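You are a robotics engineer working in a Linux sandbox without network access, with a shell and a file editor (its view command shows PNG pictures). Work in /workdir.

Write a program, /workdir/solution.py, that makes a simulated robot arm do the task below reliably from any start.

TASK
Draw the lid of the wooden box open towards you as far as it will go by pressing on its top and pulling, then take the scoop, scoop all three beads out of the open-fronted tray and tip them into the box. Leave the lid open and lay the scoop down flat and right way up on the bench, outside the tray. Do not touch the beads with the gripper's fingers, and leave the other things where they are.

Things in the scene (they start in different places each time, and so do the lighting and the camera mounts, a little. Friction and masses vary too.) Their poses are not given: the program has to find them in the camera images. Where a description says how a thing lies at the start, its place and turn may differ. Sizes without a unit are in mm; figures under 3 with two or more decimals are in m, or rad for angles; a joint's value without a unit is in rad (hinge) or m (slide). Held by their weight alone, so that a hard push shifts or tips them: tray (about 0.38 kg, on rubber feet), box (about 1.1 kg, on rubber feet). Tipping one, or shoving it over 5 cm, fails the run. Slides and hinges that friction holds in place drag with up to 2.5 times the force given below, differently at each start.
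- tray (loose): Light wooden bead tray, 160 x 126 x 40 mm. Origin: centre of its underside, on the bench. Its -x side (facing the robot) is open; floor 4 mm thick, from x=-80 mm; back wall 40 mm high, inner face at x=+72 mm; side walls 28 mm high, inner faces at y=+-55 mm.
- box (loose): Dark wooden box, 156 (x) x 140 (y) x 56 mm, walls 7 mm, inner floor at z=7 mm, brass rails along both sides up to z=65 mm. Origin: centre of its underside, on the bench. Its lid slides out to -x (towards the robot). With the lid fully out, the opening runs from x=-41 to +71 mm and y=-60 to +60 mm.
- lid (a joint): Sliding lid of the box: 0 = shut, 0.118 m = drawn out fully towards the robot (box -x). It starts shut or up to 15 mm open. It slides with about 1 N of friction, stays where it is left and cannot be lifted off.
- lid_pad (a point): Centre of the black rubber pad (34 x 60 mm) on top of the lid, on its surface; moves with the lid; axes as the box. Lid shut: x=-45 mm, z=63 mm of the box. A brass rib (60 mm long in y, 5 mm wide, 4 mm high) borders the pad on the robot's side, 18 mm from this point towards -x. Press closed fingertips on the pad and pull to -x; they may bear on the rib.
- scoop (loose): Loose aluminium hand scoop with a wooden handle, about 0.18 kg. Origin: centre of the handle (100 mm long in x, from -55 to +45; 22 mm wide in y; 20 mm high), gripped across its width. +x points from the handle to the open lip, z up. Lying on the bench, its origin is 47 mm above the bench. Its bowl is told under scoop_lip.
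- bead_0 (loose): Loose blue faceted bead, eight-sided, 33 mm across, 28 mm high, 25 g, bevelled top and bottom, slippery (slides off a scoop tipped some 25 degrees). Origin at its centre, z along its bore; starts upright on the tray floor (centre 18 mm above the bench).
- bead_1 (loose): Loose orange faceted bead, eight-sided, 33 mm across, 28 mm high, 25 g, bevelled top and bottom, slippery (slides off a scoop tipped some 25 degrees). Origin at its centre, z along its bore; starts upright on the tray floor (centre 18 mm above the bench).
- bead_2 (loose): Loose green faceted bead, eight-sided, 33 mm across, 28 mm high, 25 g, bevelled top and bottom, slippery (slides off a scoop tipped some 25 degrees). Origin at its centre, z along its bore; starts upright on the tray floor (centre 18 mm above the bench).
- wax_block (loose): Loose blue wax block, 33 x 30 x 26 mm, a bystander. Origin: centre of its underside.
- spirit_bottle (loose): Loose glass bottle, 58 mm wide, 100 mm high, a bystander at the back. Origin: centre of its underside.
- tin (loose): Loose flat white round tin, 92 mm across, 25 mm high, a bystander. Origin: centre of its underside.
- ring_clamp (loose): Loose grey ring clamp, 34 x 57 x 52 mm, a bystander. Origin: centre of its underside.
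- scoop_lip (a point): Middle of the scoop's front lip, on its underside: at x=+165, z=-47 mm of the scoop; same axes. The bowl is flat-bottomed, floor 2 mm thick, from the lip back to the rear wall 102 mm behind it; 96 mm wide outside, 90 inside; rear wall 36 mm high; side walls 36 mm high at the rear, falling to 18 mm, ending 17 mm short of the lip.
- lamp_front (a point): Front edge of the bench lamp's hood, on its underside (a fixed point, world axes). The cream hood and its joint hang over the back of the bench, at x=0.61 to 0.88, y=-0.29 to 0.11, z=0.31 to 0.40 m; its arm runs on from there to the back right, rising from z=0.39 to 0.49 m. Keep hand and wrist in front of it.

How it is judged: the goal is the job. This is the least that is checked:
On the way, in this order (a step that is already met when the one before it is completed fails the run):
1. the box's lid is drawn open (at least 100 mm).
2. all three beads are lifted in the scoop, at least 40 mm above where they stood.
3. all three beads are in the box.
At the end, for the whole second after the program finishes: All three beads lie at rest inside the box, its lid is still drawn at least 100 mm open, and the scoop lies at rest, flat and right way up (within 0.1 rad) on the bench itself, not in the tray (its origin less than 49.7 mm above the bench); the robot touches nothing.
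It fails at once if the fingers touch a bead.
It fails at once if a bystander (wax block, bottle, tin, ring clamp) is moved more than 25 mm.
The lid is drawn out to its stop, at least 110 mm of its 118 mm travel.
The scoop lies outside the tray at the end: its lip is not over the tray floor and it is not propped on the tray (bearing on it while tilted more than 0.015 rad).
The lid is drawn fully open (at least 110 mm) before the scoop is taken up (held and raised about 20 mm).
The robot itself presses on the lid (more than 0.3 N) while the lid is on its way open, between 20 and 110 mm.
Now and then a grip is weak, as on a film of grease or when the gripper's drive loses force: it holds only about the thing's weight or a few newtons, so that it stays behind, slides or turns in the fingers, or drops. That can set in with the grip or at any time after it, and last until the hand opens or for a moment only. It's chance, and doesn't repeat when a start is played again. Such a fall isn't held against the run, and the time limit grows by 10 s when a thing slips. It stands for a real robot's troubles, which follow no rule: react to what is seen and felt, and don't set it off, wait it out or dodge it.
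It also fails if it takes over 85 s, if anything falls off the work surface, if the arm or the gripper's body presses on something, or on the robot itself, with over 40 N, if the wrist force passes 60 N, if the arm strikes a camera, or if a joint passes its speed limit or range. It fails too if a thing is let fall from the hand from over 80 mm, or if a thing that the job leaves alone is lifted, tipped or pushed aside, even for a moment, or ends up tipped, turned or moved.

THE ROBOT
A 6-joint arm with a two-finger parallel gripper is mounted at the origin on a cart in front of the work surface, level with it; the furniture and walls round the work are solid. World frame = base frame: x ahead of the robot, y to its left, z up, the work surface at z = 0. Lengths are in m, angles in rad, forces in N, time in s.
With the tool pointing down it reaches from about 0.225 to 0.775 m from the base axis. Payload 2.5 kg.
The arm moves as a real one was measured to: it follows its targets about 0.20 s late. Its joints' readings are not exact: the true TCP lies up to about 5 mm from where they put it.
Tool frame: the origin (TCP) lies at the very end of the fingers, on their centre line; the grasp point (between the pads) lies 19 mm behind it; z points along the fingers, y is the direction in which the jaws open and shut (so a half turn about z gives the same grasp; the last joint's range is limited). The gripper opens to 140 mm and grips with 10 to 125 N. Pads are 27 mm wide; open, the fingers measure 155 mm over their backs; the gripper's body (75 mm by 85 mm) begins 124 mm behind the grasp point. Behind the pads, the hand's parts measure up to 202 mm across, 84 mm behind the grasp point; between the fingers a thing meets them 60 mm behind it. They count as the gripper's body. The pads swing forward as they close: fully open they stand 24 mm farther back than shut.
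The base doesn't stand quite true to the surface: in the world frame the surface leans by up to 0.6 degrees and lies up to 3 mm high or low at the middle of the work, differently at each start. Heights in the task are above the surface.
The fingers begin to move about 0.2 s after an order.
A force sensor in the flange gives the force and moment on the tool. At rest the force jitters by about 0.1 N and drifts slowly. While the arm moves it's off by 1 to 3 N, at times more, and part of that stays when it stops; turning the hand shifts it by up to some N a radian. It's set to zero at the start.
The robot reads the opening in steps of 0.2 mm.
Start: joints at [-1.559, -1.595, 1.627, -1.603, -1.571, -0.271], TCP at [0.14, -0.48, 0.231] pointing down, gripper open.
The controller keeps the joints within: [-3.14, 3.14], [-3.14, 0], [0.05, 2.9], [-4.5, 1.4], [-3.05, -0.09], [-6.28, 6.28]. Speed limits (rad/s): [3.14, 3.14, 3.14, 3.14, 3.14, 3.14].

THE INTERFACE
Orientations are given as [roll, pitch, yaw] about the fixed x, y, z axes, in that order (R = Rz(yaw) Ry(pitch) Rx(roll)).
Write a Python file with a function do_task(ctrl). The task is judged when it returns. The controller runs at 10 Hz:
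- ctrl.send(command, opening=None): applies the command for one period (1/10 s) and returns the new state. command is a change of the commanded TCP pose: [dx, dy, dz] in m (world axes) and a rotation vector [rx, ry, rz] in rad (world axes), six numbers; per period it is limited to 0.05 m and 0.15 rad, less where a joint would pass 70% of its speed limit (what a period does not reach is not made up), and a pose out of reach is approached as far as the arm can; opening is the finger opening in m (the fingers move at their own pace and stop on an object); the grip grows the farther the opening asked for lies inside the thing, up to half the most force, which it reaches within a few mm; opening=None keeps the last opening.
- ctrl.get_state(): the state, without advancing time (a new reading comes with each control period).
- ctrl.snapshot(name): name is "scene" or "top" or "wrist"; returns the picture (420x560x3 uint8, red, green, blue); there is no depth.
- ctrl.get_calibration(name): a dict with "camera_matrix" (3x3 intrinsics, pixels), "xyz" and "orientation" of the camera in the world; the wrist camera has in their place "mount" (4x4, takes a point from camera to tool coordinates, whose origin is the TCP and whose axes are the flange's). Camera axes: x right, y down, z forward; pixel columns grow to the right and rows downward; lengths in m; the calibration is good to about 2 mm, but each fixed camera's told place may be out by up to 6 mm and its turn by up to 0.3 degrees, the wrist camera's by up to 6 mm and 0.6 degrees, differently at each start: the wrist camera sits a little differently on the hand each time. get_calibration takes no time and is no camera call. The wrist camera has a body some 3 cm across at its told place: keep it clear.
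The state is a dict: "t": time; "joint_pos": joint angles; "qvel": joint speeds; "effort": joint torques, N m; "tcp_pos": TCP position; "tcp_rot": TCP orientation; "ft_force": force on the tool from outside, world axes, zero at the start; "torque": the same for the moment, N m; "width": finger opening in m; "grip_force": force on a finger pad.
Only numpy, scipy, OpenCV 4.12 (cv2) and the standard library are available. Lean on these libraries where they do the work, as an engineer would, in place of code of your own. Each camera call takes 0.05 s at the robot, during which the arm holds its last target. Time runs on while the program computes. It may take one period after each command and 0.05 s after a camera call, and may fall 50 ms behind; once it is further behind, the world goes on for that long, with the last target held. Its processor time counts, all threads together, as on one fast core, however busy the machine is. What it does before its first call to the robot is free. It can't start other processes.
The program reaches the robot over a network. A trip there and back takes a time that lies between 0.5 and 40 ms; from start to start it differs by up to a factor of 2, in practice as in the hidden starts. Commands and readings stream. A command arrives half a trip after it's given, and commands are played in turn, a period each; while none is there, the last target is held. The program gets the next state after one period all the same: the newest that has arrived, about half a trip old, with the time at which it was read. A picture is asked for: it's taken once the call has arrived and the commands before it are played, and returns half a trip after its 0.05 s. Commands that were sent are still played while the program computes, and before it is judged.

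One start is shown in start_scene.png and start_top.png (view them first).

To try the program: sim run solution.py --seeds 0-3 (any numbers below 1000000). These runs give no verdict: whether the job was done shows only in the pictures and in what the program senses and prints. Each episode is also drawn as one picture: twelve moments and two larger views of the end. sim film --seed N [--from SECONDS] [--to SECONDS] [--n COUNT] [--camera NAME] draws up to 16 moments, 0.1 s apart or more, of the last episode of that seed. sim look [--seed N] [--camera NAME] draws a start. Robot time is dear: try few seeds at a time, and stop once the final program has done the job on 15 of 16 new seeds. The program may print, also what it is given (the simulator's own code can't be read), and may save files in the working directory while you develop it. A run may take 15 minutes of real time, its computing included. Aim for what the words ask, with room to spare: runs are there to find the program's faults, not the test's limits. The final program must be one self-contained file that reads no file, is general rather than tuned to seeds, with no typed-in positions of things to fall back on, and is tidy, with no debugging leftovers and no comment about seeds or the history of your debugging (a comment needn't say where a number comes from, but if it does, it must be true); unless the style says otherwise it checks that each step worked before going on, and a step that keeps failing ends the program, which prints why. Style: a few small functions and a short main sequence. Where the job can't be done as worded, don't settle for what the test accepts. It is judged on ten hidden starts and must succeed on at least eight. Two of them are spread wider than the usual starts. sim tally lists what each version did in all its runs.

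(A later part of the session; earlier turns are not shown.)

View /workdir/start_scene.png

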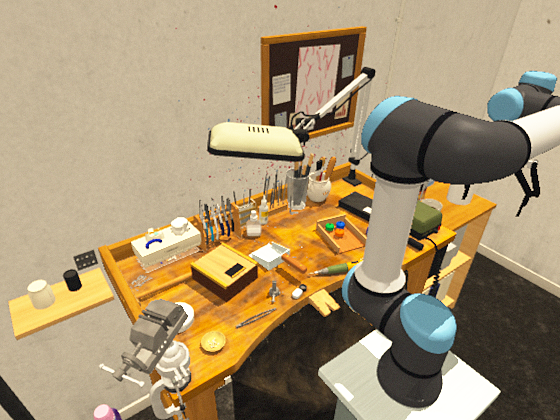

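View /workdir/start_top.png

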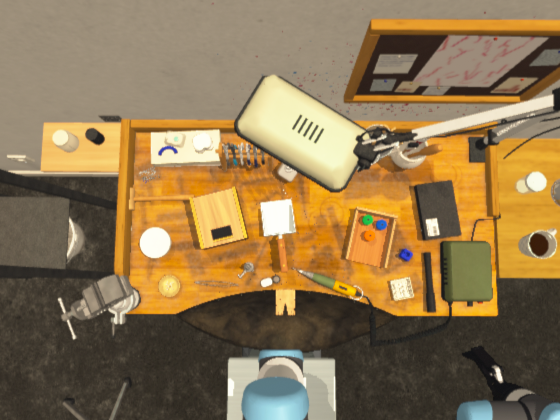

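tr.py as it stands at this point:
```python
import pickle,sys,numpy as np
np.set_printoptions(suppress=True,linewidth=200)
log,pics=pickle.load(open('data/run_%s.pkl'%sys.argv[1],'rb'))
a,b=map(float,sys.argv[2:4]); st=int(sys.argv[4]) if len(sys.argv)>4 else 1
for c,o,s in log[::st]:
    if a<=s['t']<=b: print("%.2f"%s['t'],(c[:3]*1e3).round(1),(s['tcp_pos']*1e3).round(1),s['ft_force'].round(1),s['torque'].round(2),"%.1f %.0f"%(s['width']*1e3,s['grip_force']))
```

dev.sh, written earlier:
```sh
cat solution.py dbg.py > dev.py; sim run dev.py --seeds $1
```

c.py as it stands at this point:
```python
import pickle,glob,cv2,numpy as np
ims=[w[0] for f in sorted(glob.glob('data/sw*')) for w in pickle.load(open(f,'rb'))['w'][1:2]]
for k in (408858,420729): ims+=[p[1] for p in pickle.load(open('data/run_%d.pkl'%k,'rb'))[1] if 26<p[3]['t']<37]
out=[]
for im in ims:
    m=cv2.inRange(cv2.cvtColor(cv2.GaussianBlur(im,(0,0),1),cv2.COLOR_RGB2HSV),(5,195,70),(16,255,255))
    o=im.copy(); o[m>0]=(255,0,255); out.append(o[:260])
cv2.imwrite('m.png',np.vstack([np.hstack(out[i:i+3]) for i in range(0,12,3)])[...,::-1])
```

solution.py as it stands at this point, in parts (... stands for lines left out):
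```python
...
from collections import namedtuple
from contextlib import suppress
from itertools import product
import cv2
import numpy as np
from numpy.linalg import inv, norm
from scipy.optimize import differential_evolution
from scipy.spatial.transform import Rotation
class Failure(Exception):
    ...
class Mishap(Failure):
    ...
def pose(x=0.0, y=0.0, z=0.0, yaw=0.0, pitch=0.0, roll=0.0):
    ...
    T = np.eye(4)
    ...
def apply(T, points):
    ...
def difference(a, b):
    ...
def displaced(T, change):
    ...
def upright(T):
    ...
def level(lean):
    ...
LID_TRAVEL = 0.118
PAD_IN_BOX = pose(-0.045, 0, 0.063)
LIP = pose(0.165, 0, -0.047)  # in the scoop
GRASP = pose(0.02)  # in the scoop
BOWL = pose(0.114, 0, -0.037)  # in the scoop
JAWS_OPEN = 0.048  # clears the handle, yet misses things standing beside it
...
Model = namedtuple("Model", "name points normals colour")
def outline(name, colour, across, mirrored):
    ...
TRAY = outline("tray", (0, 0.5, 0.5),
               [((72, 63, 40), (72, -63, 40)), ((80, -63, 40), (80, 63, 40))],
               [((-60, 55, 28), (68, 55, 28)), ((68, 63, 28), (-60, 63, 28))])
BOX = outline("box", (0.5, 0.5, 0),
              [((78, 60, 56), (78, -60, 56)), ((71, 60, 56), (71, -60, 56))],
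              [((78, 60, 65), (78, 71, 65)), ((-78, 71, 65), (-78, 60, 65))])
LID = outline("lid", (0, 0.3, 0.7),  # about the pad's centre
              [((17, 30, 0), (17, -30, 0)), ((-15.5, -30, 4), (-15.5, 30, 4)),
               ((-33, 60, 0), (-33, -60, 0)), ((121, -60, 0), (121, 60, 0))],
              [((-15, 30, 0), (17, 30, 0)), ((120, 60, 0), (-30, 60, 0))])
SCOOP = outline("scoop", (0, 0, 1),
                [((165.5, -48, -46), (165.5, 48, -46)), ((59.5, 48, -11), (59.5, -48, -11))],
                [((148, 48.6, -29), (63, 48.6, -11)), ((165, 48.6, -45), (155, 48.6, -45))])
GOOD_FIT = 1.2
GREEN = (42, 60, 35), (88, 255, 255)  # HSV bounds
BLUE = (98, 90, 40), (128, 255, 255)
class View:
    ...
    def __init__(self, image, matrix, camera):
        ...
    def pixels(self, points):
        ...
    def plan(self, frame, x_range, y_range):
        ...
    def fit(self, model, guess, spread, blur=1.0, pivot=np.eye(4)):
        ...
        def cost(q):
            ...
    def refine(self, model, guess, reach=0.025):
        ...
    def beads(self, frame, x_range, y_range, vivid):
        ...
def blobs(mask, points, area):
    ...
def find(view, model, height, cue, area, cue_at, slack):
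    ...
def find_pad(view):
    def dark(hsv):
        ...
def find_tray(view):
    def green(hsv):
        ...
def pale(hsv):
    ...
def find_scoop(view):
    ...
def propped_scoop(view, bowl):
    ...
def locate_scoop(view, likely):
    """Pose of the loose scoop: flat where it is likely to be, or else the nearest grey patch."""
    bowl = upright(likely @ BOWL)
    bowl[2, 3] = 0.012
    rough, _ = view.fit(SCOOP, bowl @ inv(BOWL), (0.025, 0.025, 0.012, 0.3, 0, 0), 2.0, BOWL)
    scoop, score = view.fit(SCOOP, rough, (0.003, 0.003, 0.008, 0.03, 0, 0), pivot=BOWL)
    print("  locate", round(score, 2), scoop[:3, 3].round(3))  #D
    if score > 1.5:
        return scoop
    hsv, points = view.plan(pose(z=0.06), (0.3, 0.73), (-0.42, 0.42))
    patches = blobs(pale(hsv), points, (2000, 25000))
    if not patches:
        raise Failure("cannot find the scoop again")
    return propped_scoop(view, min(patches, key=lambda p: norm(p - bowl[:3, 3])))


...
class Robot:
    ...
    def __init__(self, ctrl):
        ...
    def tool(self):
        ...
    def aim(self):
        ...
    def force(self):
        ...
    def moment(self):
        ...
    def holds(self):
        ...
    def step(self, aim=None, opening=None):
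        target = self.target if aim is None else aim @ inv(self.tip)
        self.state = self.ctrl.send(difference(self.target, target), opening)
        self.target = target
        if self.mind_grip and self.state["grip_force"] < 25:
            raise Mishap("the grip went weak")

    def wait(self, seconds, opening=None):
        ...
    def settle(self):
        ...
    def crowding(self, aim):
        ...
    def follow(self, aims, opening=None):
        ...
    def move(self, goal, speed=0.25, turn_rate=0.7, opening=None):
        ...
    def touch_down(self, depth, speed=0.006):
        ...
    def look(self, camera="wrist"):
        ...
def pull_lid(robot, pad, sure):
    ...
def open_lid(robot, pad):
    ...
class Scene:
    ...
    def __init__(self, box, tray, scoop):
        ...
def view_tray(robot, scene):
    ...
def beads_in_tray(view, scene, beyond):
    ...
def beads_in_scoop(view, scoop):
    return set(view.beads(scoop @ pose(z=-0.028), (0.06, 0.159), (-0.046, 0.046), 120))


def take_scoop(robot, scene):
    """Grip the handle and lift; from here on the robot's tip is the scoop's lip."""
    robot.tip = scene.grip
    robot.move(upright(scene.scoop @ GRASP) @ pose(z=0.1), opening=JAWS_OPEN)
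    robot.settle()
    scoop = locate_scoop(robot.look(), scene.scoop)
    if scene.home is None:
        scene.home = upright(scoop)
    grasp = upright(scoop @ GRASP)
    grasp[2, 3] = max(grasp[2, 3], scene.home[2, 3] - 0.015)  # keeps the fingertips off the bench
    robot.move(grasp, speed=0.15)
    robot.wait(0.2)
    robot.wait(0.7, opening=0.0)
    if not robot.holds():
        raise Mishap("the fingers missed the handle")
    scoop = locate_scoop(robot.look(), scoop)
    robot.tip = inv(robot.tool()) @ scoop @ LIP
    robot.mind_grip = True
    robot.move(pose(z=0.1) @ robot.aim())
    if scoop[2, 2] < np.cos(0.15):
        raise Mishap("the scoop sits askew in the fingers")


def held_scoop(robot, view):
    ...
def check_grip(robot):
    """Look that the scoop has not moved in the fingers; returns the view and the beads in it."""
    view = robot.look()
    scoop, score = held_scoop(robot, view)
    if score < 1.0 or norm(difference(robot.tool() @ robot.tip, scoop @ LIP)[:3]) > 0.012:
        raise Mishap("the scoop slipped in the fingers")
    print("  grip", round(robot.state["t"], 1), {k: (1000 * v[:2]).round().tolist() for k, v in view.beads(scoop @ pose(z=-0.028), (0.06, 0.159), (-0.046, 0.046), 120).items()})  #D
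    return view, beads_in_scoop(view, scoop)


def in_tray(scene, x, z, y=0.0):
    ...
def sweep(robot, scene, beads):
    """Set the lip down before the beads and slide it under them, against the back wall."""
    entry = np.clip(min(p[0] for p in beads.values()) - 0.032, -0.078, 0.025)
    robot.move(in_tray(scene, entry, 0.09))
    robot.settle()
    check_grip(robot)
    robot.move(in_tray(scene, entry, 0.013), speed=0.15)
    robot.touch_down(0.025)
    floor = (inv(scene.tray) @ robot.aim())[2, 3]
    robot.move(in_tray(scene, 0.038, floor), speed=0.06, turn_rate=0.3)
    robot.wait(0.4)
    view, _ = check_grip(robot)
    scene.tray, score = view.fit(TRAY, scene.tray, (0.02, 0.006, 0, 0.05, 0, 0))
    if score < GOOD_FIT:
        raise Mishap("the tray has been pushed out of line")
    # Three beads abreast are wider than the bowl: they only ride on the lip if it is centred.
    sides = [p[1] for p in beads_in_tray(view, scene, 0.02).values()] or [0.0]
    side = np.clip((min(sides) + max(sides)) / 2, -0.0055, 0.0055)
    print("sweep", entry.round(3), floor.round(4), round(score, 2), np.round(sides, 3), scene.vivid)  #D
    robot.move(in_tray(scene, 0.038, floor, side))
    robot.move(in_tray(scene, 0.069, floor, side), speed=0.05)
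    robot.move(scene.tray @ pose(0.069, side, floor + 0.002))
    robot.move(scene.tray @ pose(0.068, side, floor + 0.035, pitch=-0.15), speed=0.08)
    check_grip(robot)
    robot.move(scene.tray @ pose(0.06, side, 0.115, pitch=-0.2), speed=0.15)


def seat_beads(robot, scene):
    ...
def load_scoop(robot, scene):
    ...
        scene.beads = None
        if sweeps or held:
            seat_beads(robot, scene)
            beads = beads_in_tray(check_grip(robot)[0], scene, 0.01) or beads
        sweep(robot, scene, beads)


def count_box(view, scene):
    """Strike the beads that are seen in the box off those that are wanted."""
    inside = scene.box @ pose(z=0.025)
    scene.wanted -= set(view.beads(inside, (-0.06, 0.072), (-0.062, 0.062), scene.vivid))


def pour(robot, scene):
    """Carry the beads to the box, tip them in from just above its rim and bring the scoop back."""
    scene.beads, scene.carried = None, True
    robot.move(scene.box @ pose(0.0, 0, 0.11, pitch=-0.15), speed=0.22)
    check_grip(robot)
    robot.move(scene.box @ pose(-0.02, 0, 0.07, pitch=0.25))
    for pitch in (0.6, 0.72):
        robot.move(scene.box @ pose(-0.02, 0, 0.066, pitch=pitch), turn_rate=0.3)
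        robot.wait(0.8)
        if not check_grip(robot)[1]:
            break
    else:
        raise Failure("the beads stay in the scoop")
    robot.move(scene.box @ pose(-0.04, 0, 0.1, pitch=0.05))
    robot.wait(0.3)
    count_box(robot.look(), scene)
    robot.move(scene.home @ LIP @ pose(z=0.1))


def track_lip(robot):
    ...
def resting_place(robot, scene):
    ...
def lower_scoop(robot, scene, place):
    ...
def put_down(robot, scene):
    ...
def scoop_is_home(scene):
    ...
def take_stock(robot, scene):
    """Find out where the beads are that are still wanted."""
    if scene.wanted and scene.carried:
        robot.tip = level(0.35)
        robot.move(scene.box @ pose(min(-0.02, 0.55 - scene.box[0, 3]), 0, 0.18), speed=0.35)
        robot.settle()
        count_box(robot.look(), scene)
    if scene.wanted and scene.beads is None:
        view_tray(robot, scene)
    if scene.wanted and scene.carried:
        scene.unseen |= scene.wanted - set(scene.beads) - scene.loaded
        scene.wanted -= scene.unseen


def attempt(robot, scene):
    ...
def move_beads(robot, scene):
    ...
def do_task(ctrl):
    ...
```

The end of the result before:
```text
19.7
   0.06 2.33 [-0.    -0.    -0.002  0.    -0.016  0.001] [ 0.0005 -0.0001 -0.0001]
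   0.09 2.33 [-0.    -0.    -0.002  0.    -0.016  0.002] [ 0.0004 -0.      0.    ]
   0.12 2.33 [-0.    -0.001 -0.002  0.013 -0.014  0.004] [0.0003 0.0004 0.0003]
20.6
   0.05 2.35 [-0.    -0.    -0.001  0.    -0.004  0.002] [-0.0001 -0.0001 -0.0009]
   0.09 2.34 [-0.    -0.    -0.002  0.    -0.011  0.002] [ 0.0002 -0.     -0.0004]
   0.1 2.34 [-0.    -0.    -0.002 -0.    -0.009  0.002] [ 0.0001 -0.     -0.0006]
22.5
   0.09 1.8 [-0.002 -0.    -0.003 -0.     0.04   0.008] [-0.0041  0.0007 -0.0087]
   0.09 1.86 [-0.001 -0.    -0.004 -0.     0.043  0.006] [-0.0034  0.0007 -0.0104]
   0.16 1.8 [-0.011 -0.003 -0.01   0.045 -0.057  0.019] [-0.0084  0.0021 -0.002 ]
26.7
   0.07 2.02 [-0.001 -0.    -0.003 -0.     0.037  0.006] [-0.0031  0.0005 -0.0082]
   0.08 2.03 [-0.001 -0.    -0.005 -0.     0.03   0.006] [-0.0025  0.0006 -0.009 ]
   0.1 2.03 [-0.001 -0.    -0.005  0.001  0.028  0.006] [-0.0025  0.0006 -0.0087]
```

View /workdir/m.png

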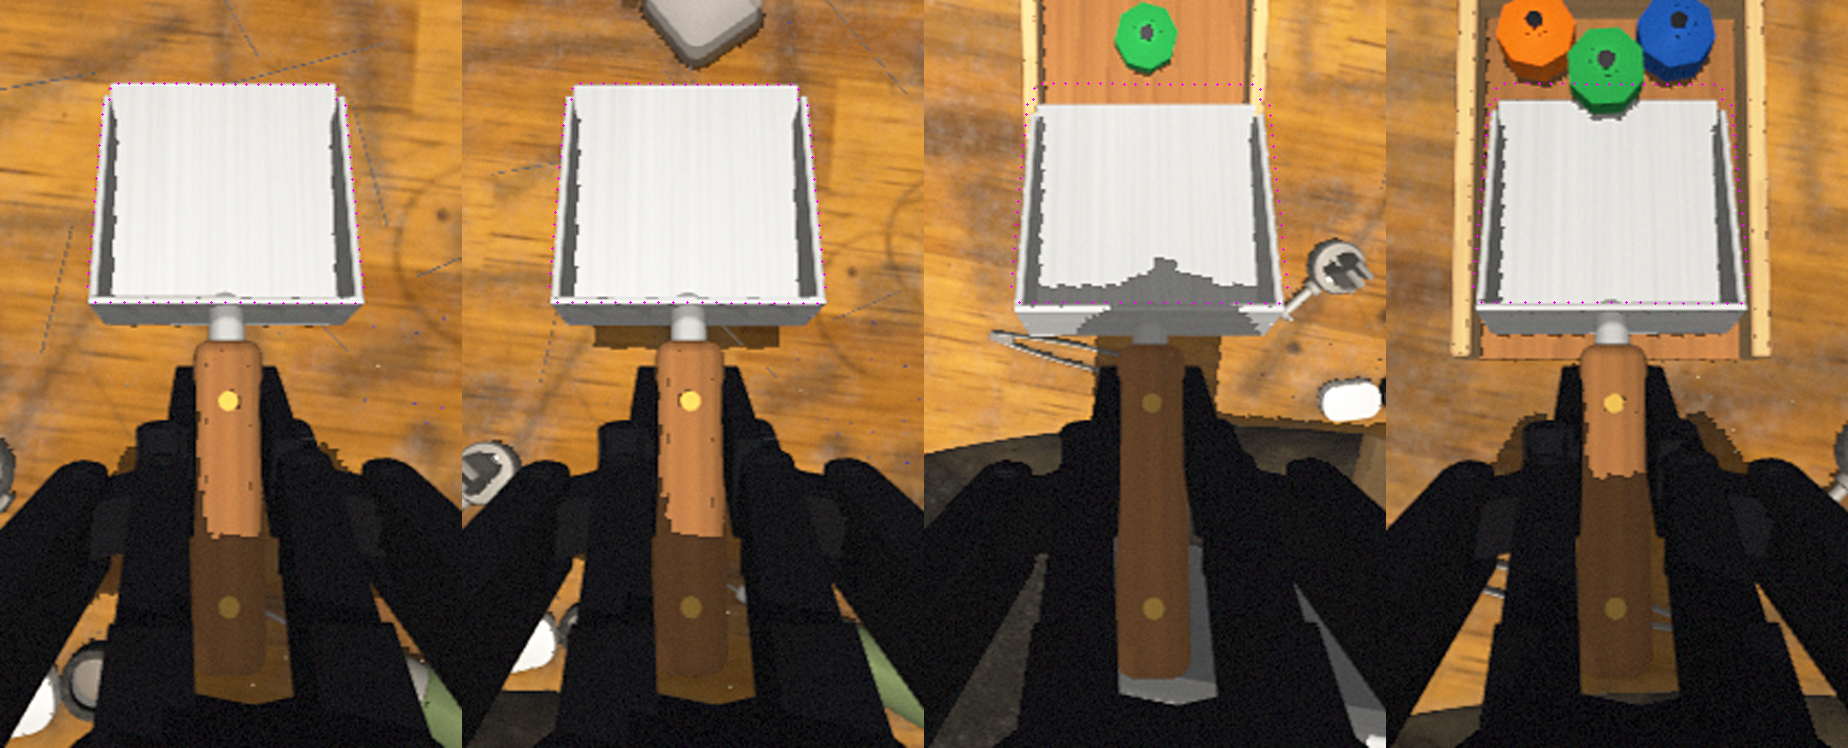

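```bash
cd /workdir; python3 - <<'E'
s=open('solution.py').read()
def R(a,b):
    global s
    assert a in s,a
    s=s.replace(a,b)
def B(a,b,new):
    global s
    i=s.index(a); j=s.index(b,i) if b else len(s); s=s[:i]+new+s[j:]
R("view.beads(scoop @ pose(z=-0.028), (0.06, 0.159), (-0.046, 0.046), 120)","view.beads(scoop @ pose(z=-0.045), (0.06, 0.163), (-0.046, 0.046), 120)")
R('''    if score < 1.0 or norm(difference(robot.tool() @ robot.tip, scoop @ LIP)[:3]) > 0.012:
        raise Mishap("the scoop slipped in the fingers")
''','''    shift = norm(difference(robot.tool() @ robot.tip, scoop @ LIP)[:3])
    clear = score > 1.75  # beads on the lip hide part of the outline
    if score < 1.0 or shift > (0.02 if clear else 0.012):
        raise Mishap("the scoop slipped in the fingers")
    if clear and shift > 0.005:
        print("adopt", shift)  #D
        robot.tip = inv(robot.tool()) @ scoop @ LIP
''')
R('''"""Look that the scoop has not moved in the fingers; returns the view and the beads in it."""''','''"""Look at the held scoop and allow for a small shift; returns the view and the beads in it."""''')
R('''        self.state = self.ctrl.send(difference(self.target, target), opening)
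        self.target = target
        if self.mind_grip and self.state["grip_force"] < 25:''','''        grip = self.state["grip_force"]
        self.state = self.ctrl.send(difference(self.target, target), opening)
        self.target = target
        if self.mind_grip and max(grip, self.state["grip_force"]) < 25:''')
R('''    if score > 1.5:
        return scoop
''','''    if score > 1.9:
        return scoop
''')
R('''    return propped_scoop(view, min(patches, key=lambda p: norm(p - bowl[:3, 3])))
''','''    propped = propped_scoop(view, min(patches, key=lambda p: norm(p - bowl[:3, 3])))
    return scoop if score > GOOD_FIT and norm(difference(scoop, propped)[:3]) < 0.02 else propped
''')
open('solution.py','w').write(s)
E
echo '{394874:(160,3,.03),385267:(28,3,.03)}' > inject.txt; sh dev.sh 3,5,14-19 > out.txt; grep -v "  find\|drawn\|fit \|  grip\|locate 2\|inject None\|printed\|scores 1.[4-9]" out.txt
```

```text
seed 3: ran (56.6 s, 4.38 s of it while the program computed)
  peaks (forces smoothed over 0.04 s; joint_speed as a share of its limit): {'wrist_N': 8.28, 'joint_speed': 0.4}
    inject (160, 3, 0.03)
    key 394874
    left -0.0008 1.31
    beads {'blue': [46.0, -22.0], 'green': [-2.0, -2.0], 'orange': [46.0, 20.0]}
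    sweep -0.034 0.0022 1.94 [-0.028  0.002  0.032] 182
    At 37 s the grip went weak.
      locate 1.7 [ 0.426 -0.315  0.059]
      propped 2.63 [ 0.403 -0.317  0.103] [ 0.12 -0.05 -0.  ]
      locate 1.66 [ 0.415 -0.317  0.057]
      propped 2.79 [ 0.401 -0.318  0.098] [ 0.12 -0.09  0.  ]
      locate 1.51 [ 0.419 -0.316  0.064]
      propped 2.6 [ 0.399 -0.319  0.097] [ 0.12 -0.11  0.01]
    droop 0.001 [ 0.151  0.001 -0.039]
    Done: all beads seen in the box, the scoop flat on the bench.
seed 5: ran (34.26 s, 3.75 s of it while the program computed)
  peaks (forces smoothed over 0.04 s; joint_speed as a share of its limit): {'wrist_N': 40.8, 'joint_speed': 0.43}
    inject (28, 3, 0.03)
    key 385267
    left -0.002 1.94
    beads {'blue': [42.0, 18.0], 'green': [44.0, -20.0], 'orange': [4.0, 14.0]}
       scores 1.04 1.66 [ 0.01   0.002 -0.016 -0.001  0.057 -0.001]
    At 22 s the scoop slipped in the fingers.
      locate 0.51 [0.384 0.182 0.029]
      propped 2.52 [0.375 0.111 0.024] [ 0.65 -0.32  0.03]
    beads {'blue': [42.0, 18.0], 'green': [44.0, -20.0], 'orange': [6.0, 14.0]}
      locate 1.56 [0.396 0.131 0.034]
      propped 2.84 [0.375 0.113 0.029] [ 0.66 -0.3  -0.01]
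      locate 1.08 [0.393 0.107 0.053]
      propped 2.85 [0.386 0.113 0.027] [ 0.95 -0.37 -0.07]
    At 32 s the hand ran into something.
       scores 0.35 0.64 [ 0.01  -0.002 -0.015 -0.003  0.689 -0.042]
    Stopped: the hand ran into something.
seed 14: ran (47.22 s, 1.61 s of it while the program computed)
  peaks (forces smoothed over 0.04 s; joint_speed as a share of its limit): {'wrist_N': 7.34, 'joint_speed': 0.48}
    key 377853
    left -0.0023 1.5
    beads {'blue': [46.0, -24.0], 'green': [2.0, -2.0], 'orange': [50.0, 22.0]}
    sweep -0.03 0.0041 1.49 [-0.034 -0.002  0.028] 184
    droop 0.001 [ 0.145 -0.    -0.05 ]
    Done: all beads seen in the box, the scoop flat on the bench.
seed 15: ran (45.58 s, 1.18 s of it while the program computed)
  peaks (forces smoothed over 0.04 s; joint_speed as a share of its limit): {'wrist_N': 6.38, 'joint_speed': 0.47}
    key 385825
    left -0.0017 1.72
    beads {'blue': [0.0, 4.0], 'green': [44.0, 18.0], 'orange': [44.0, -24.0]}
    adopt 0.009618331563885592
    sweep -0.032 0.0041 1.96 [ 0.004  0.034 -0.028] 184
    droop 0.064 [ 0.144  0.007 -0.059]
    Done: all beads seen in the box, the scoop flat on the bench.
seed 16: ran (53.08 s, 2.5 s of it while the program computed)
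  peaks (forces smoothed over 0.04 s; joint_speed as a share of its limit): {'wrist_N': 6.95, 'joint_speed': 0.39}
    key 384767
    left -0.0021 1.38
    beads {'blue': [2.0, 16.0], 'green': [46.0, 22.0], 'orange': [50.0, -24.0]}
       scores 0.08 1.99 [-0.004 -0.    -0.016  0.001  0.318  0.005]
    At 20 s the scoop slipped in the fingers.
      locate 0.92 [ 0.447 -0.043  0.046]
      propped 2.51 [ 0.421 -0.044  0.046] [ 0.07 -0.02  0.01]
    sweep -0.03 0.0039 1.68 [ 0.008  0.024 -0.024] 186
    droop 0.017 [ 0.146  0.001 -0.05 ]
    Done: all beads seen in the box, the scoop flat on the bench.
seed 17: ran (51.94 s, 0.85 s of it while the program computed)
  peaks (forces smoothed over 0.04 s; joint_speed as a share of its limit): {'wrist_N': 12.14, 'joint_speed': 0.51}
    key 402355
    left -0.0024 1.76
    beads {'blue': [-4.0, -14.0], 'green': [44.0, -22.0], 'orange': [48.0, 18.0]}
    sweep -0.036 0.0016 1.66 [-0.004 -0.024  0.018] 191
    droop 0.008 [ 0.145  0.    -0.05 ]
    beads {}
    Finished, but out of sight (under the lid, or spilt): blue.
seed 18: ran (47.83 s, 1.02 s of it while the program computed)
  peaks (forces smoothed over 0.04 s; joint_speed as a share of its limit): {'wrist_N': 6.97, 'joint_speed': 0.5}
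    key 366896
    left -0.0027 1.74
    beads {'blue': [52.0, -24.0], 'green': [52.0, 20.0], 'orange': [0.0, -16.0]}
    sweep -0.032 0.0041 1.7 [-0.024  0.02  -0.008] 188
    droop 0.003 [ 0.145 -0.001 -0.051]
    Done: all beads seen in the box, the scoop flat on the bench.
seed 19: ran (51.55 s, 0.82 s of it while the program computed)
  peaks (forces smoothed over 0.04 s; joint_speed as a share of its limit): {'wrist_N': 7.86, 'joint_speed': 0.53}
    key 381398
    left -0.0027 1.77
    beads {'blue': [46.0, -22.0], 'green': [46.0, 18.0], 'orange': [4.0, -14.0]}
    sweep -0.028 0.004 1.82 [-0.024  0.018 -0.008] 183
    droop -0.005 [ 0.146  0.003 -0.051]
    beads {}
    Finished, but out of sight (under the lid, or spilt): orange.
8 run
```

```bash
cd /workdir; python3 tr.py 384767 18.3 21; sed -n '/seed 15/,/seed 16/p' out.txt | grep -A3 -B3 adopt; python3 - <<'E'
import pickle,cv2,numpy as np
rows=[]
for k,ix in ((402355,(-7,-6,-5,-2,-3)),(381398,(-7,-6,-5,-2,-3)),(385267,(-6,-5,-4,-3,-1))):
    P=pickle.load(open('data/run_%d.pkl'%k,'rb'))[1]
    rows.append(np.hstack([cv2.putText(P[i][1][:340,100:480,::-1].copy(),"%.1f"%P[i][3]['t'],(5,25),0,.8,(255,255,255),2) for i in ix]))
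cv2.imwrite('m.png',np.vstack(rows))
E
```

View /workdir/m.png

```text
18.38 [0. 0. 0.] [500.4 -27.9  34.5] [2.4 3.2 4.7] [0.1  0.45 0.14] 19.7 63
18.48 [0. 0. 0.] [500.4 -27.9  34.5] [2.1 3.3 5.2] [0.1  0.46 0.15] 19.7 63
18.57 [0. 0. 0.] [500.4 -27.8  34.5] [2.  3.2 5.2] [0.12 0.5  0.14] 19.7 63
18.68 [0. 0. 0.] [500.4 -27.8  34.5] [2.1 3.1 5.2] [0.12 0.49 0.15] 19.7 63
18.93 [-0.  -0.   4.3] [500.4 -27.9  34.6] [4.2 3.2 2.9] [0.02 0.15 0.07] 19.7 63
19.02 [ 0.   0.  11.3] [499.9 -27.7  35.5] [ 3.4  3.3 -1.2] [-0.09  0.97  0.08] 19.7 63
19.12 [ 0.  0. 16.] [499.9 -27.7  40.5] [ 3.   3.4 -1.1] [-0.09  0.96  0.07] 19.7 63
19.23 [ 0.   0.  18.4] [500.  -27.8  50.5] [ 3.7  1.7 -1.6] [-0.08  0.94  0.08] 19.7 63
19.32 [ 0.   0.  18.4] [500.3 -28.   64.7] [ 3.3  3.3 -1.1] [-0.06  0.91  0.09] 19.7 63
19.43 [ 0.  0. 16.] [500.5 -28.   81.3] [ 4.7  4.1 -0.6] [-0.05  0.87  0.09] 19.7 63
19.52 [ 0.   0.  11.3] [500.7 -28.1  98.4] [ 4.  3. -1.] [-0.05  0.87  0.07] 19.7 63
19.62 [0.  0.  4.3] [500.8 -28.1 113.6] [3.3 3.6 0.9] [0.01 0.56 0.08] 20.9 26
20.02 [0. 0. 0.] [500.2 -27.8 133.7] [4.4 3.9 1.1] [0.03 0.53 0.1 ] 0.0 0
20.12 [0. 0. 0.] [500.2 -27.8 134.1] [4.5 3.5 1.3] [0.02 0.52 0.09] 0.0 0
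20.23 [0. 0. 0.] [500.2 -27.8 134.2] [4.5 3.7 1.2] [0.02 0.53 0.09] 0.0 0
20.32 [0. 0. 0.] [500.2 -27.8 134.2] [4.4 3.5 1.1] [0.01 0.53 0.09] 0.0 0
20.43 [0. 0. 0.] [500.2 -27.8 134.3] [4.3 3.4 1.3] [0.01 0.53 0.1 ] 0.0 0
20.52 [0. 0. 0.] [500.2 -27.9 134.3] [4.2 3.4 1.3] [0.01 0.53 0.09] 16.1 0
20.62 [0. 0. 0.] [500.2 -27.8 134.2] [4.2 3.6 1.1] [0.01 0.53 0.09] 41.0 0
20.73 [0. 0. 0.] [500.2 -27.8 134.3] [4.4 3.7 1.3] [0.01 0.53 0.1 ] 48.1 0
20.82 [0. 0. 4.] [500.2 -27.8 134.3] [4.1 3.4 1.1] [0.01 0.54 0.09] 48.1 0
20.93 [0.  0.  9.5] [500.1 -27.8 135.5] [4.2 3.1 0.8] [-0.    0.57  0.09] 48.1 0
      locate 2.44 [0.459 0.018 0.048]
      locate 2.39 [0.461 0.025 0.049]
      grip 20.1 {}
    adopt 0.009618331563885592
      grip 22.0 {}
      grip 27.1 {}
    sweep -0.032 0.0041 1.96 [ 0.004  0.034 -0.028] 184
```

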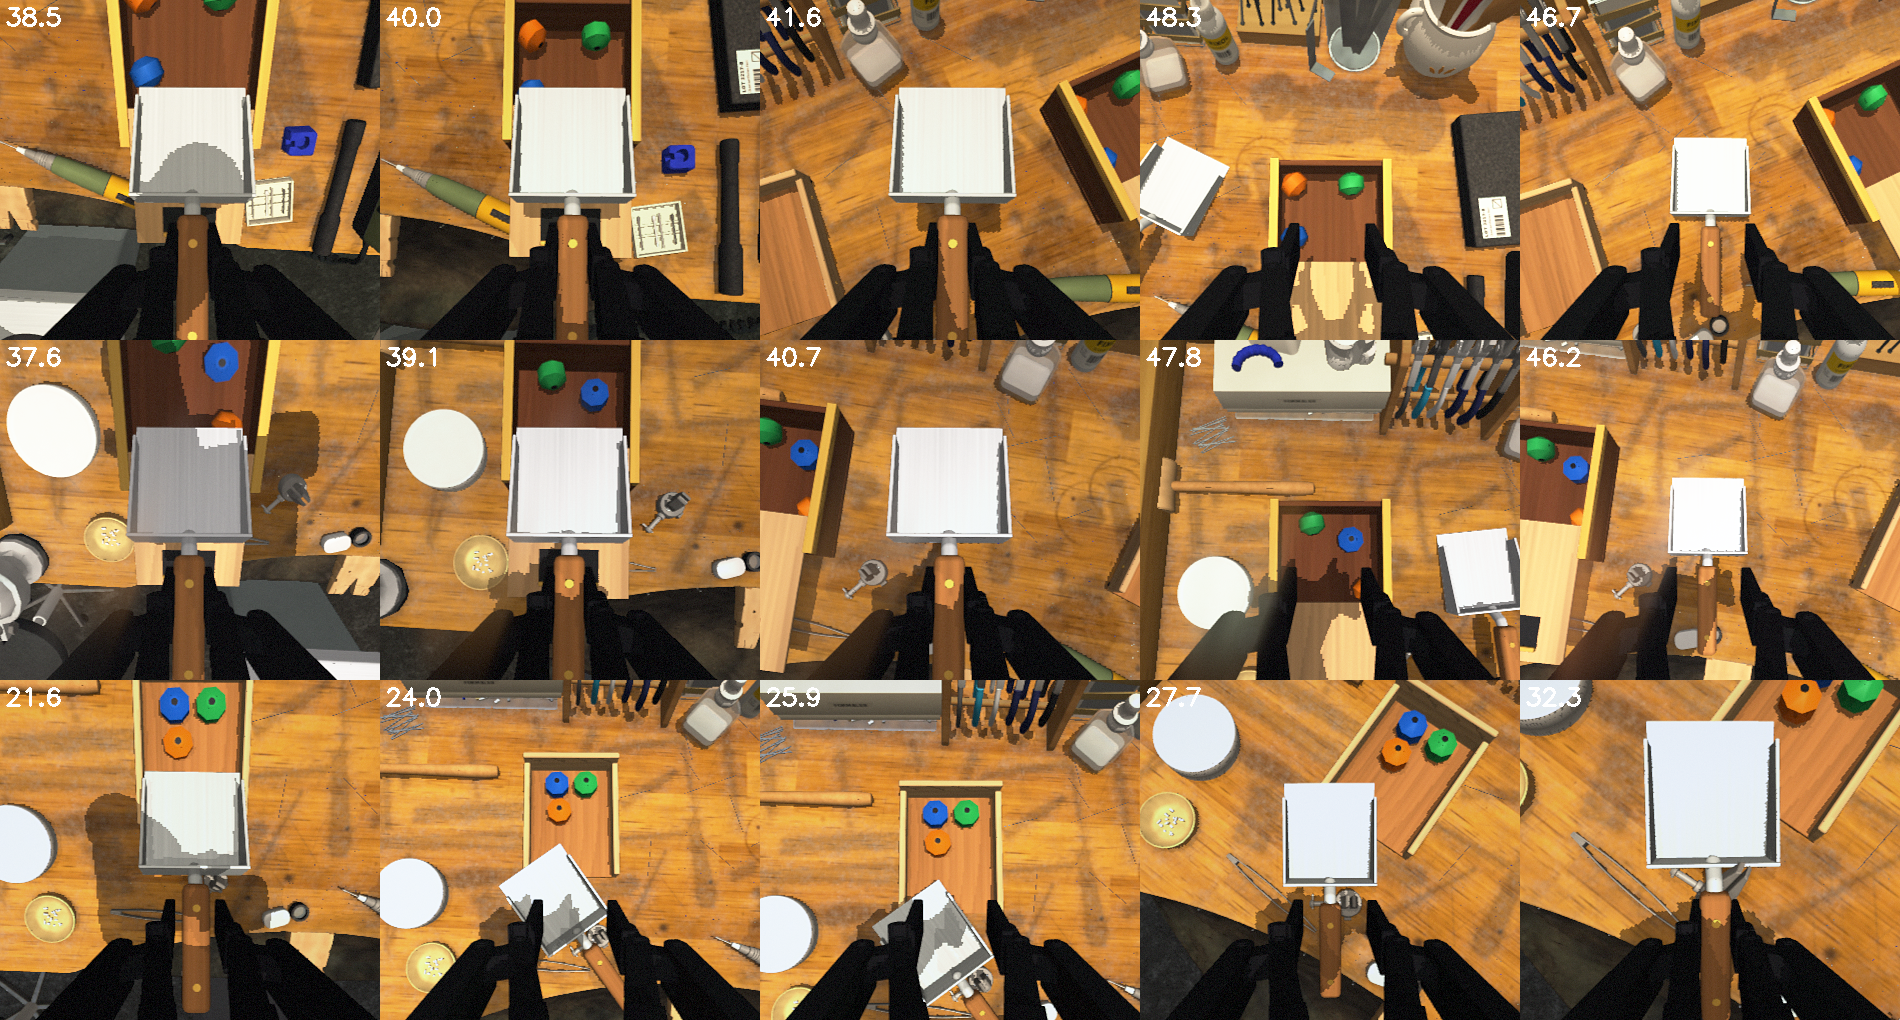

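```bash
cd /workdir; python3 - <<'E'
s=open('solution.py').read()
def R(a,b):
    global s
    assert a in s,a
    s=s.replace(a,b)
R("robot.move(pose(z=0.1) @ robot.aim())","robot.move(pose(z=0.075) @ robot.aim())")
R("in_tray(scene, entry, 0.09)","in_tray(scene, entry, 0.065)")
R('''        if not check_grip(robot)[1]:
            break
''','''        view, held = check_grip(robot)
        if not held:
            break
''')
R('''    robot.move(scene.box @ pose(-0.04, 0, 0.1, pitch=0.05))
''','''    count_box(view, scene)
    robot.move(scene.box @ pose(-0.04, 0, 0.1, pitch=0.05))
''')
R('''        robot.move(scene.box @ pose(min(-0.02, 0.55 - scene.box[0, 3]), 0, 0.18), speed=0.35)
''','''        ahead = min(-0.02, 0.55 - scene.box[0, 3])  # stays before the lamp
        robot.move(scene.box @ pose(ahead, 0, 0.18), speed=0.35, opening=0.12)
''')
open('debug_version.py','w').write(s)
open('solution.py','w').write(''.join(l for l in s.splitlines(True) if not l.rstrip().endswith('#D')))
E
sed -i 's/cat solution.py/cat debug_version.py/' dev.sh; awk 'length>100' solution.py; wc -l solution.py; sed -n '150,$p' solution.py
```

```text
    """Pose of a scoop that lies askew, from the outline of its bowl, which is grey even in shade."""
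645 solution.py
        colours = {"blue": BLUE, "green": GREEN, "orange": ((5, vivid, 70), (20, 255, 255))}
        return {colour: apply(inv(frame), centre) for colour, bounds in colours.items()
                for centre in blobs(cv2.inRange(hsv, *bounds), points, (200, 3000))}


def blobs(mask, points, area):
    """Centres of the patches of a plan's mask whose area (mm^2) lies in the given range."""
    mask = cv2.morphologyEx(mask.astype(np.uint8), cv2.MORPH_OPEN, np.ones((5, 5), np.uint8))
    _, _, stats, centres = cv2.connectedComponentsWithStats(mask)
    return [points[int(row), int(col)] for (col, row), count in zip(centres[1:], stats[1:, 4])
            if area[0] < 4 * count < area[1]]


def find(view, model, height, cue, area, cue_at, slack):
    """Search the bench for a thing, trying its outline at every patch that shows its cue."""
    hsv, points = view.plan(pose(z=height + cue_at[2]), (0.34, 0.73), (-0.42, 0.42))
    pivot = pose(*cue_at)
    fits = [view.fit(model, pose(*p) @ inv(pivot), (slack, slack, 0, 0.75, 0, 0), 0.8, pivot)
            for p in blobs(cue(hsv), points, area)]
    found, score = max(fits, key=lambda fit: fit[1], default=(None, 0))
    if score < GOOD_FIT:
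        raise Failure(f"cannot find the {model.name}")
    return found


def find_pad(view):
    def dark(hsv):
        value = hsv[..., 2]
        return value < 0.68 * cv2.morphologyEx(value, cv2.MORPH_CLOSE, np.ones((31, 31)))
    return find(view, LID, 0.063, dark, (1100, 3000), (0, 0, 0), 0.008)


def find_tray(view):
    def green(hsv):
        return cv2.inRange(hsv, *GREEN)
    return find(view, TRAY, 0.0, green, (400, 1500), (0.03, 0, 0.025), 0.045)


def pale(hsv):
    return cv2.inRange(hsv, (0, 0, 110), (180, 65, 255))


def find_scoop(view):
    return find(view, SCOOP, 0.047, pale, (4000, 14000), BOWL[:3, 3], 0.025)


def propped_scoop(view, bowl):
    """Pose of a scoop that lies askew, from the outline of its bowl, which is grey even in shade."""
    _, saturation, value = cv2.split(cv2.cvtColor(view.image, cv2.COLOR_RGB2HSV).astype(np.float32))
    grey = np.clip(255 - 3 * saturation, 0, 255) * np.clip(value / 40 - 1, 0, 1)
    view = View(np.dstack([grey] * 3), view.matrix, view.camera)
    fits = []
    for yaw, pitch in product((-0.5, 0.5), (-0.5, 0.0, 0.5)):
        start = pose(*bowl, yaw, pitch) @ inv(BOWL)
        rough, _ = view.fit(SCOOP, start, (0.025, 0.025, 0.055, 0.55, 0.3, 0.3), 2.0, BOWL)
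        fits.append(view.fit(SCOOP, rough, (0.004, 0.004, 0.012, 0.04, 0.12, 0.08), pivot=BOWL))
    scoop, score = max(fits, key=lambda fit: fit[1])
    if score < 1.6:
        raise Failure("cannot tell how the scoop lies")
    return scoop


def locate_scoop(view, likely):
    """Pose of the loose scoop: flat where it is likely to be, or else the nearest grey patch."""
    bowl = upright(likely @ BOWL)
    bowl[2, 3] = 0.012
    rough, _ = view.fit(SCOOP, bowl @ inv(BOWL), (0.025, 0.025, 0.012, 0.3, 0, 0), 2.0, BOWL)
    scoop, score = view.fit(SCOOP, rough, (0.003, 0.003, 0.008, 0.03, 0, 0), pivot=BOWL)
    if score > 1.9:
        return scoop
    hsv, points = view.plan(pose(z=0.06), (0.3, 0.73), (-0.42, 0.42))
    patches = blobs(pale(hsv), points, (2000, 25000))
    if not patches:
        raise Failure("cannot find the scoop again")
    propped = propped_scoop(view, min(patches, key=lambda p: norm(p - bowl[:3, 3])))
    return scoop if score > GOOD_FIT and norm(difference(scoop, propped)[:3]) < 0.02 else propped


# ---------------------------------------------------------------- motion

class Robot:
    """Moves `tip`, a frame that is fixed to the hand."""

    def __init__(self, ctrl):
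        self.ctrl, self.state = ctrl, ctrl.get_state()
        self.target = self.tool()
        self.tip = np.eye(4)
        self.mind_grip = False

    def tool(self):
        return pose(*self.state["tcp_pos"], *self.state["tcp_rot"][::-1])

    def aim(self):
        return self.target @ self.tip

    def force(self):
        return self.state["ft_force"]

    def moment(self):
        """Moment about the jaws' axis; it grows as the tip is pushed forward or the lip up."""
        return self.state["torque"] @ self.tool()[:3, 1]

    def holds(self):
        return 0.012 < self.state["width"] < 0.03

    def step(self, aim=None, opening=None):
        target = self.target if aim is None else aim @ inv(self.tip)
        grip = self.state["grip_force"]
        self.state = self.ctrl.send(difference(self.target, target), opening)
        self.target = target
        if self.mind_grip and max(grip, self.state["grip_force"]) < 25:
            raise Mishap("the grip went weak")

    def wait(self, seconds, opening=None):
        for _ in range(round(10 * seconds)):
            self.step(opening=opening)

    def settle(self):
        """Come to rest in free air, and carry on from where the arm really is."""
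        self.wait(0.5)
        if norm(difference(self.tool(), self.target)[:3]) > 0.002:
            self.wait(0.4)
            self.target = self.tool()

    def crowding(self, aim):
        """How far the aim would have to move outward for the elbow not to fold up tightly."""
        wrist = apply(aim @ inv(self.tip), (0, 0, -0.344))[:2]
        return max(0.0, 0.26 - norm(wrist))

    def follow(self, aims, opening=None):
        """Pass through the aims, one a period; back off if the hand meets a hard push."""
        recent = [(self.force(), self.aim())] * 5
        for aim in aims:
            self.step(aim, opening)
            force, earlier = recent.pop(0)
            push = self.force() - force
            if norm(push) > 18 and push @ difference(earlier, aim)[:3] < 0:
                self.step(earlier)
                raise Mishap("the hand ran into something")
            recent.append((self.force(), self.tool() @ self.tip))

    def move(self, goal, speed=0.25, turn_rate=0.7, opening=None):
        """Go straight to the goal, but bow outward where the way passes close to the base."""
        start = self.aim()
        change = difference(start, goal)
        seconds = 0.3 + max(norm(change[:3]) / speed, norm(change[3:]) / turn_rate)
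        ends = (self.crowding(start) + self.crowding(goal)) / 2
        bow = max(0.0, self.crowding(displaced(start, change / 2)) - ends)
        t = np.linspace(0, 1, int(10 * seconds) + 2)[1:]
        self.follow([pose(4 * u * (1 - u) * bow) @ displaced(start, u * change)
                     for u in t * t * (3 - 2 * t)], opening)

    def touch_down(self, depth, speed=0.006):
        """Lower the tip until it just bears on something; returns the upward force in free air."""
        self.wait(0.4)
        free, moment = self.force()[2], self.moment()
        for _ in range(round(10 * depth / speed)):
            height = (self.tool() @ self.tip)[2, 3]
            self.step(pose(z=-speed / 10) @ self.aim())
            if self.force()[2] - free > 2.5 or abs(self.moment() - moment) > 0.15:
                self.step(pose(z=height - self.aim()[2, 3]) @ self.aim())
                return free
        raise Mishap("felt no surface under the hand")

    def look(self, camera="wrist"):
        image, known = self.ctrl.snapshot(camera), self.ctrl.get_calibration(camera)
        place = (self.tool() @ known["mount"] if camera == "wrist"
                 else pose(*known["xyz"], *known["orientation"][::-1]))
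        return View(image, known["camera_matrix"], place)


# ---------------------------------------------------------------- the lid

def pull_lid(robot, pad, sure):
    """Press on the pad and pull until the stop is felt, slowly after the first `sure` metres."""
    robot.move(pad @ pose(z=0.01))
    free = robot.touch_down(0.025)
    robot.wait(0.2)
    pulled, moments = 0.0, []
    while pulled < sure + 0.045:
        stride = 0.004 if pulled < sure else 0.0012
        excess = robot.force()[2] - free - 2.5  # pressing hard on the open lid would tip the box
        robot.step(robot.aim() @ pose(-stride, 0, np.clip(3e-5 * excess, -2e-4, 2e-4)))
        pulled += stride
        moments.append(robot.moment())
        if pulled > sure + 0.004 and moments[-1] - np.median(moments[-12:]) > 0.35:
            break
    robot.step(robot.aim() @ pose(0.004, 0, 0.004))
    robot.move(robot.aim() @ pose(z=0.03))


def open_lid(robot, pad):
    """Draw the lid out to its stop; returns the box's pose."""
    robot.tip = pose(-0.0135) @ level(0.35)  # the fingertips' lowest edge
    robot.move(pad @ pose(-0.07, 0, 0.09), speed=0.35, turn_rate=0.9, opening=0.0)
    robot.settle()
    start = pad = robot.look().refine(LID, pad)
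    left = LID_TRAVEL - 0.015
    for _ in range(3):
        pull_lid(robot, pad, left - 0.005)
        robot.move(start @ pose(-0.15, 0, 0.1))
        robot.settle()
        view = robot.look()
        pad = view.refine(LID, start @ pose(-0.07), reach=0.08)
        box, _ = view.fit(BOX, start @ inv(PAD_IN_BOX), (0.03, 0, 0, 0, 0, 0))
        left = LID_TRAVEL + (inv(box @ PAD_IN_BOX) @ pad)[0, 3]
        if left < 0.005:
            return box
    raise Failure("the lid does not come fully open")


# ---------------------------------------------------------------- the scoop

class Scene:
    """What is known of the things on the bench."""

    def __init__(self, box, tray, scoop):
        self.box, self.tray, self.scoop = box, tray, scoop
        self.home = None  # where the scoop lay at the start
        self.vivid = None  # saturation between that of the tray's wood and the orange bead
        self.beads = None  # those in the tray, or None when they need a fresh look
        self.wanted = {"blue", "green", "orange"}  # still to be brought to the box
        self.loaded, self.unseen = set(), set()  # in the loose scoop; out of sight
        self.carried = False  # whether a load has set off for the box
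        # The hand leans back on the handle far enough to stay before the lamp while it pours.
        extra = (box[0, 3] - 0.56) / 0.22 if box[1, 3] < 0.15 else 0.0
        self.lean = 0.35 + np.clip(extra, 0.0, 0.2)
        self.grip = pose(z=-0.019) @ level(self.lean)  # the point between the pads


def view_tray(robot, scene):
    """Measure the tray and the beads in it from close by."""
    robot.tip = level(scene.lean)
    robot.move(scene.tray @ pose(-0.09, 0, 0.16), speed=0.35)
    robot.settle()
    view = robot.look()
    scene.tray = view.refine(TRAY, scene.tray)
    if scene.vivid is None:
        floor, _ = view.plan(scene.tray @ pose(z=0.004), (-0.05, 0.06), (-0.045, 0.045))
        scene.vivid = int(np.median(floor[..., 1])) + 22
    scene.beads = beads_in_tray(view, scene, -0.07)


def beads_in_tray(view, scene, beyond):
    return view.beads(scene.tray @ pose(z=0.022), (beyond, 0.074), (-0.056, 0.056), scene.vivid)


def beads_in_scoop(view, scoop):
    return set(view.beads(scoop @ pose(z=-0.045), (0.06, 0.163), (-0.046, 0.046), 120))


def take_scoop(robot, scene):
    """Grip the handle and lift; from here on the robot's tip is the scoop's lip."""
    robot.tip = scene.grip
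    robot.move(upright(scene.scoop @ GRASP) @ pose(z=0.1), opening=JAWS_OPEN)
    robot.settle()
    scoop = locate_scoop(robot.look(), scene.scoop)
    if scene.home is None:
        scene.home = upright(scoop)
    grasp = upright(scoop @ GRASP)
    grasp[2, 3] = max(grasp[2, 3], scene.home[2, 3] - 0.015)  # keeps the fingertips off the bench
    robot.move(grasp, speed=0.15)
    robot.wait(0.2)
    robot.wait(0.7, opening=0.0)
    if not robot.holds():
        raise Mishap("the fingers missed the handle")
    scoop = locate_scoop(robot.look(), scoop)
    robot.tip = inv(robot.tool()) @ scoop @ LIP
    robot.mind_grip = True
    robot.move(pose(z=0.075) @ robot.aim())
    if scoop[2, 2] < np.cos(0.15):
        raise Mishap("the scoop sits askew in the fingers")


def held_scoop(robot, view):
    """Pose and score of the scoop as it now sits in the fingers."""
    assumed = robot.tool() @ robot.tip @ inv(LIP)
    close = (0.003, 0.002, 0.003, 0.02, 0.04, 0)
    near = view.fit(SCOOP, assumed, close, pivot=GRASP)
    if near[1] > 1.9:
        return near
    hanging = assumed @ GRASP @ pose(pitch=0.3) @ inv(GRASP)
    rough, _ = view.fit(SCOOP, hanging, (0.035, 0.002, 0.015, 0.03, 0.75, 0), 2.0, GRASP)
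    far = view.fit(SCOOP, rough, close, pivot=GRASP)
    return far if far[1] > near[1] + 0.25 else near


def check_grip(robot):
    """Look at the held scoop and allow for a small shift; returns the view and the beads in it."""
    view = robot.look()
    scoop, score = held_scoop(robot, view)
    shift = norm(difference(robot.tool() @ robot.tip, scoop @ LIP)[:3])
    clear = score > 1.75  # beads on the lip hide part of the outline
    if score < 1.0 or shift > (0.02 if clear else 0.012):
        raise Mishap("the scoop slipped in the fingers")
    if clear and shift > 0.005:
        robot.tip = inv(robot.tool()) @ scoop @ LIP
    return view, beads_in_scoop(view, scoop)


def in_tray(scene, x, z, y=0.0):
    """Aim for the lip; it is steep until the heel has passed whatever lies before the tray."""
    return scene.tray @ pose(x, y, z, pitch=np.interp(x, (-0.035, 0.038), (0.38, 0.1)))


def sweep(robot, scene, beads):
    """Set the lip down before the beads and slide it under them, against the back wall."""
    entry = np.clip(min(p[0] for p in beads.values()) - 0.032, -0.078, 0.025)
    robot.move(in_tray(scene, entry, 0.065))
    robot.settle()
    check_grip(robot)
    robot.move(in_tray(scene, entry, 0.013), speed=0.15)
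    robot.touch_down(0.025)
    floor = (inv(scene.tray) @ robot.aim())[2, 3]
    robot.move(in_tray(scene, 0.038, floor), speed=0.06, turn_rate=0.3)
    robot.wait(0.4)
    view, _ = check_grip(robot)
    scene.tray, score = view.fit(TRAY, scene.tray, (0.02, 0.006, 0, 0.05, 0, 0))
    if score < GOOD_FIT:
        raise Mishap("the tray has been pushed out of line")
    # Three beads abreast are wider than the bowl: they only ride on the lip if it is centred.
    sides = [p[1] for p in beads_in_tray(view, scene, 0.02).values()] or [0.0]
    side = np.clip((min(sides) + max(sides)) / 2, -0.0055, 0.0055)
    robot.move(in_tray(scene, 0.038, floor, side))
    robot.move(in_tray(scene, 0.069, floor, side), speed=0.05)
    robot.move(scene.tray @ pose(0.069, side, floor + 0.002))
    robot.move(scene.tray @ pose(0.068, side, floor + 0.035, pitch=-0.15), speed=0.08)
    check_grip(robot)
    robot.move(scene.tray @ pose(0.06, side, 0.115, pitch=-0.2), speed=0.15)


def seat_beads(robot, scene):
    """Tilt back so that the beads slide to the rear and leave the lip free for more."""
    robot.move(scene.tray @ pose(0.06, 0, 0.115, pitch=-0.2))
    tilted = scene.tray @ pose(0.06, 0, 0.17, pitch=-0.5)
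    robot.move(pose(1.3 * robot.crowding(tilted) + 0.01) @ tilted, speed=0.15)
    robot.wait(0.6)
    robot.move(scene.tray @ pose(-0.02, 0, 0.09, pitch=-0.05), speed=0.15)
    robot.settle()


def load_scoop(robot, scene):
    """Sweep the tray until the scoop holds every bead that is wanted."""
    beads = scene.beads
    for sweeps in range(4):
        _, held = check_grip(robot)
        if scene.wanted <= held:
            return
        if sweeps == 3 or not beads:
            raise Failure("cannot get all the beads into the scoop")
        scene.beads = None
        if sweeps or held:
            seat_beads(robot, scene)
            beads = beads_in_tray(check_grip(robot)[0], scene, 0.01) or beads
        sweep(robot, scene, beads)


def count_box(view, scene):
    """Strike the beads that are seen in the box off those that are wanted."""
    inside = scene.box @ pose(z=0.025)
    scene.wanted -= set(view.beads(inside, (-0.06, 0.072), (-0.062, 0.062), scene.vivid))


def pour(robot, scene):
    """Carry the beads to the box, tip them in from just above its rim and bring the scoop back."""
    scene.beads, scene.carried = None, True
    robot.move(scene.box @ pose(0.0, 0, 0.11, pitch=-0.15), speed=0.22)
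    check_grip(robot)
    robot.move(scene.box @ pose(-0.02, 0, 0.07, pitch=0.25))
    for pitch in (0.6, 0.72):
        robot.move(scene.box @ pose(-0.02, 0, 0.066, pitch=pitch), turn_rate=0.3)
        robot.wait(0.8)
        view, held = check_grip(robot)
        if not held:
            break
    else:
        raise Failure("the beads stay in the scoop")
    count_box(view, scene)
    robot.move(scene.box @ pose(-0.04, 0, 0.1, pitch=0.05))
    robot.wait(0.3)
    count_box(robot.look(), scene)
    robot.move(scene.home @ LIP @ pose(z=0.1))


def track_lip(robot):
    """Make the tip the lip as it now sits in the fingers; False if the scoop has dropped out."""
    robot.wait(0.3)
    if robot.holds():
        robot.tip = inv(robot.tool()) @ held_scoop(robot, robot.look())[0] @ LIP
    return robot.holds()


def resting_place(robot, scene):
    """Bring the held scoop over where it lay, unless it can rest in the tray, where it is."""
    x, y, z = (inv(scene.tray) @ robot.aim())[:3, 3]
    if -0.01 < x < 0.08 and abs(y) < 0.012 and z < 0.03:
        return scene.tray @ pose(min(x, 0.066), y, 0.004) @ inv(LIP)
    lip, robot.tip = robot.tip, scene.grip
    if norm(difference(robot.aim(), scene.home @ GRASP)[:2]) > 0.02:
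        robot.move(pose(z=max(0.0, 0.2 - robot.aim()[2, 3])) @ robot.aim())  # the scoop may hang
        robot.move(scene.home @ GRASP @ pose(z=0.155))
    robot.tip = lip
    return scene.home


def lower_scoop(robot, scene, place):
    """Set the lip down, then swing the hand down about it, so that a drooping scoop turns flat."""
    lip = inv(scene.grip) @ robot.tip
    droop = -np.arcsin(lip[2, 0])
    # A scoop that sits lip up is levelled by the hand instead.
    robot.tip = scene.grip
    arc = [place @ LIP @ pose(z=0.005, pitch=max(0.0, -droop))
           @ pose(*-apply(pose(pitch=-turn), lip[:3, 3]))
           for turn in np.linspace(0, max(0.0, droop), int(25 * abs(droop)) + 2)]
    with suppress(Mishap):  # a weak grip hides the contact; the scoop is looked at afterwards
        robot.move(arc[0], speed=0.15)
        robot.follow(arc)
        robot.touch_down(0.012)


def put_down(robot, scene):
    """Lay the scoop down, however it now sits in the fingers, let go, and see where it lies."""
    robot.mind_grip = False
    place = robot.target @ scene.grip @ inv(GRASP)
    if track_lip(robot):
        place = resting_place(robot, scene)
        if track_lip(robot):
            lower_scoop(robot, scene, place)
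    robot.wait(0.5, opening=JAWS_OPEN)
    robot.tip = scene.grip
    robot.move(upright(robot.aim()) @ pose(z=max(0.02, 0.19 - robot.aim()[2, 3])))
    robot.settle()
    view = robot.look()
    scene.scoop = locate_scoop(view, place)
    scene.loaded = beads_in_scoop(view, scene.scoop)


def scoop_is_home(scene):
    away = difference(scene.home, scene.scoop)
    return norm(away[:2]) < 0.03 and abs(away[2]) < 0.008 and norm(away[3:5]) < 0.05


# ---------------------------------------------------------------- the job

def take_stock(robot, scene):
    """Find out where the beads are that are still wanted."""
    if scene.wanted and scene.carried:
        robot.tip = level(0.35)
        ahead = min(-0.02, 0.55 - scene.box[0, 3])  # stays before the lamp
        robot.move(scene.box @ pose(ahead, 0, 0.18), speed=0.35, opening=0.12)
        robot.settle()
        count_box(robot.look(), scene)
    if scene.wanted and scene.beads is None:
        view_tray(robot, scene)
    if scene.wanted and scene.carried:
        scene.unseen |= scene.wanted - set(scene.beads) - scene.loaded
        scene.wanted -= scene.unseen


def attempt(robot, scene):
    """One grip on the scoop, from taking it up to putting it down."""
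    try:
        take_scoop(robot, scene)
        if scene.wanted:
            load_scoop(robot, scene)
            pour(robot, scene)
    except Mishap as mishap:
        print(f"At {robot.state['t']:.0f} s {mishap}.")
    except Failure:
        put_down(robot, scene)
        raise
    put_down(robot, scene)


def move_beads(robot, scene):
    take_stock(robot, scene)
    for _ in range(4):
        attempt(robot, scene)
        take_stock(robot, scene)
        if not scene.wanted and scoop_is_home(scene):
            return
    raise Failure("four grips on the scoop ended in a mishap")


def do_task(ctrl):
    robot = Robot(ctrl)
    try:
        top = robot.look("top")
        pad, tray, scoop = find_pad(top), find_tray(top), find_scoop(top)
        scene = Scene(open_lid(robot, pad), tray, scoop)
        move_beads(robot, scene)
    except Failure as failure:
        print(f"Stopped: {failure}.")
        return
    print(f"Finished, but out of sight (under the lid, or spilt): {', '.join(scene.unseen)}."
          if scene.unseen else "Done: all beads seen in the box, the scoop flat on the bench.")
```

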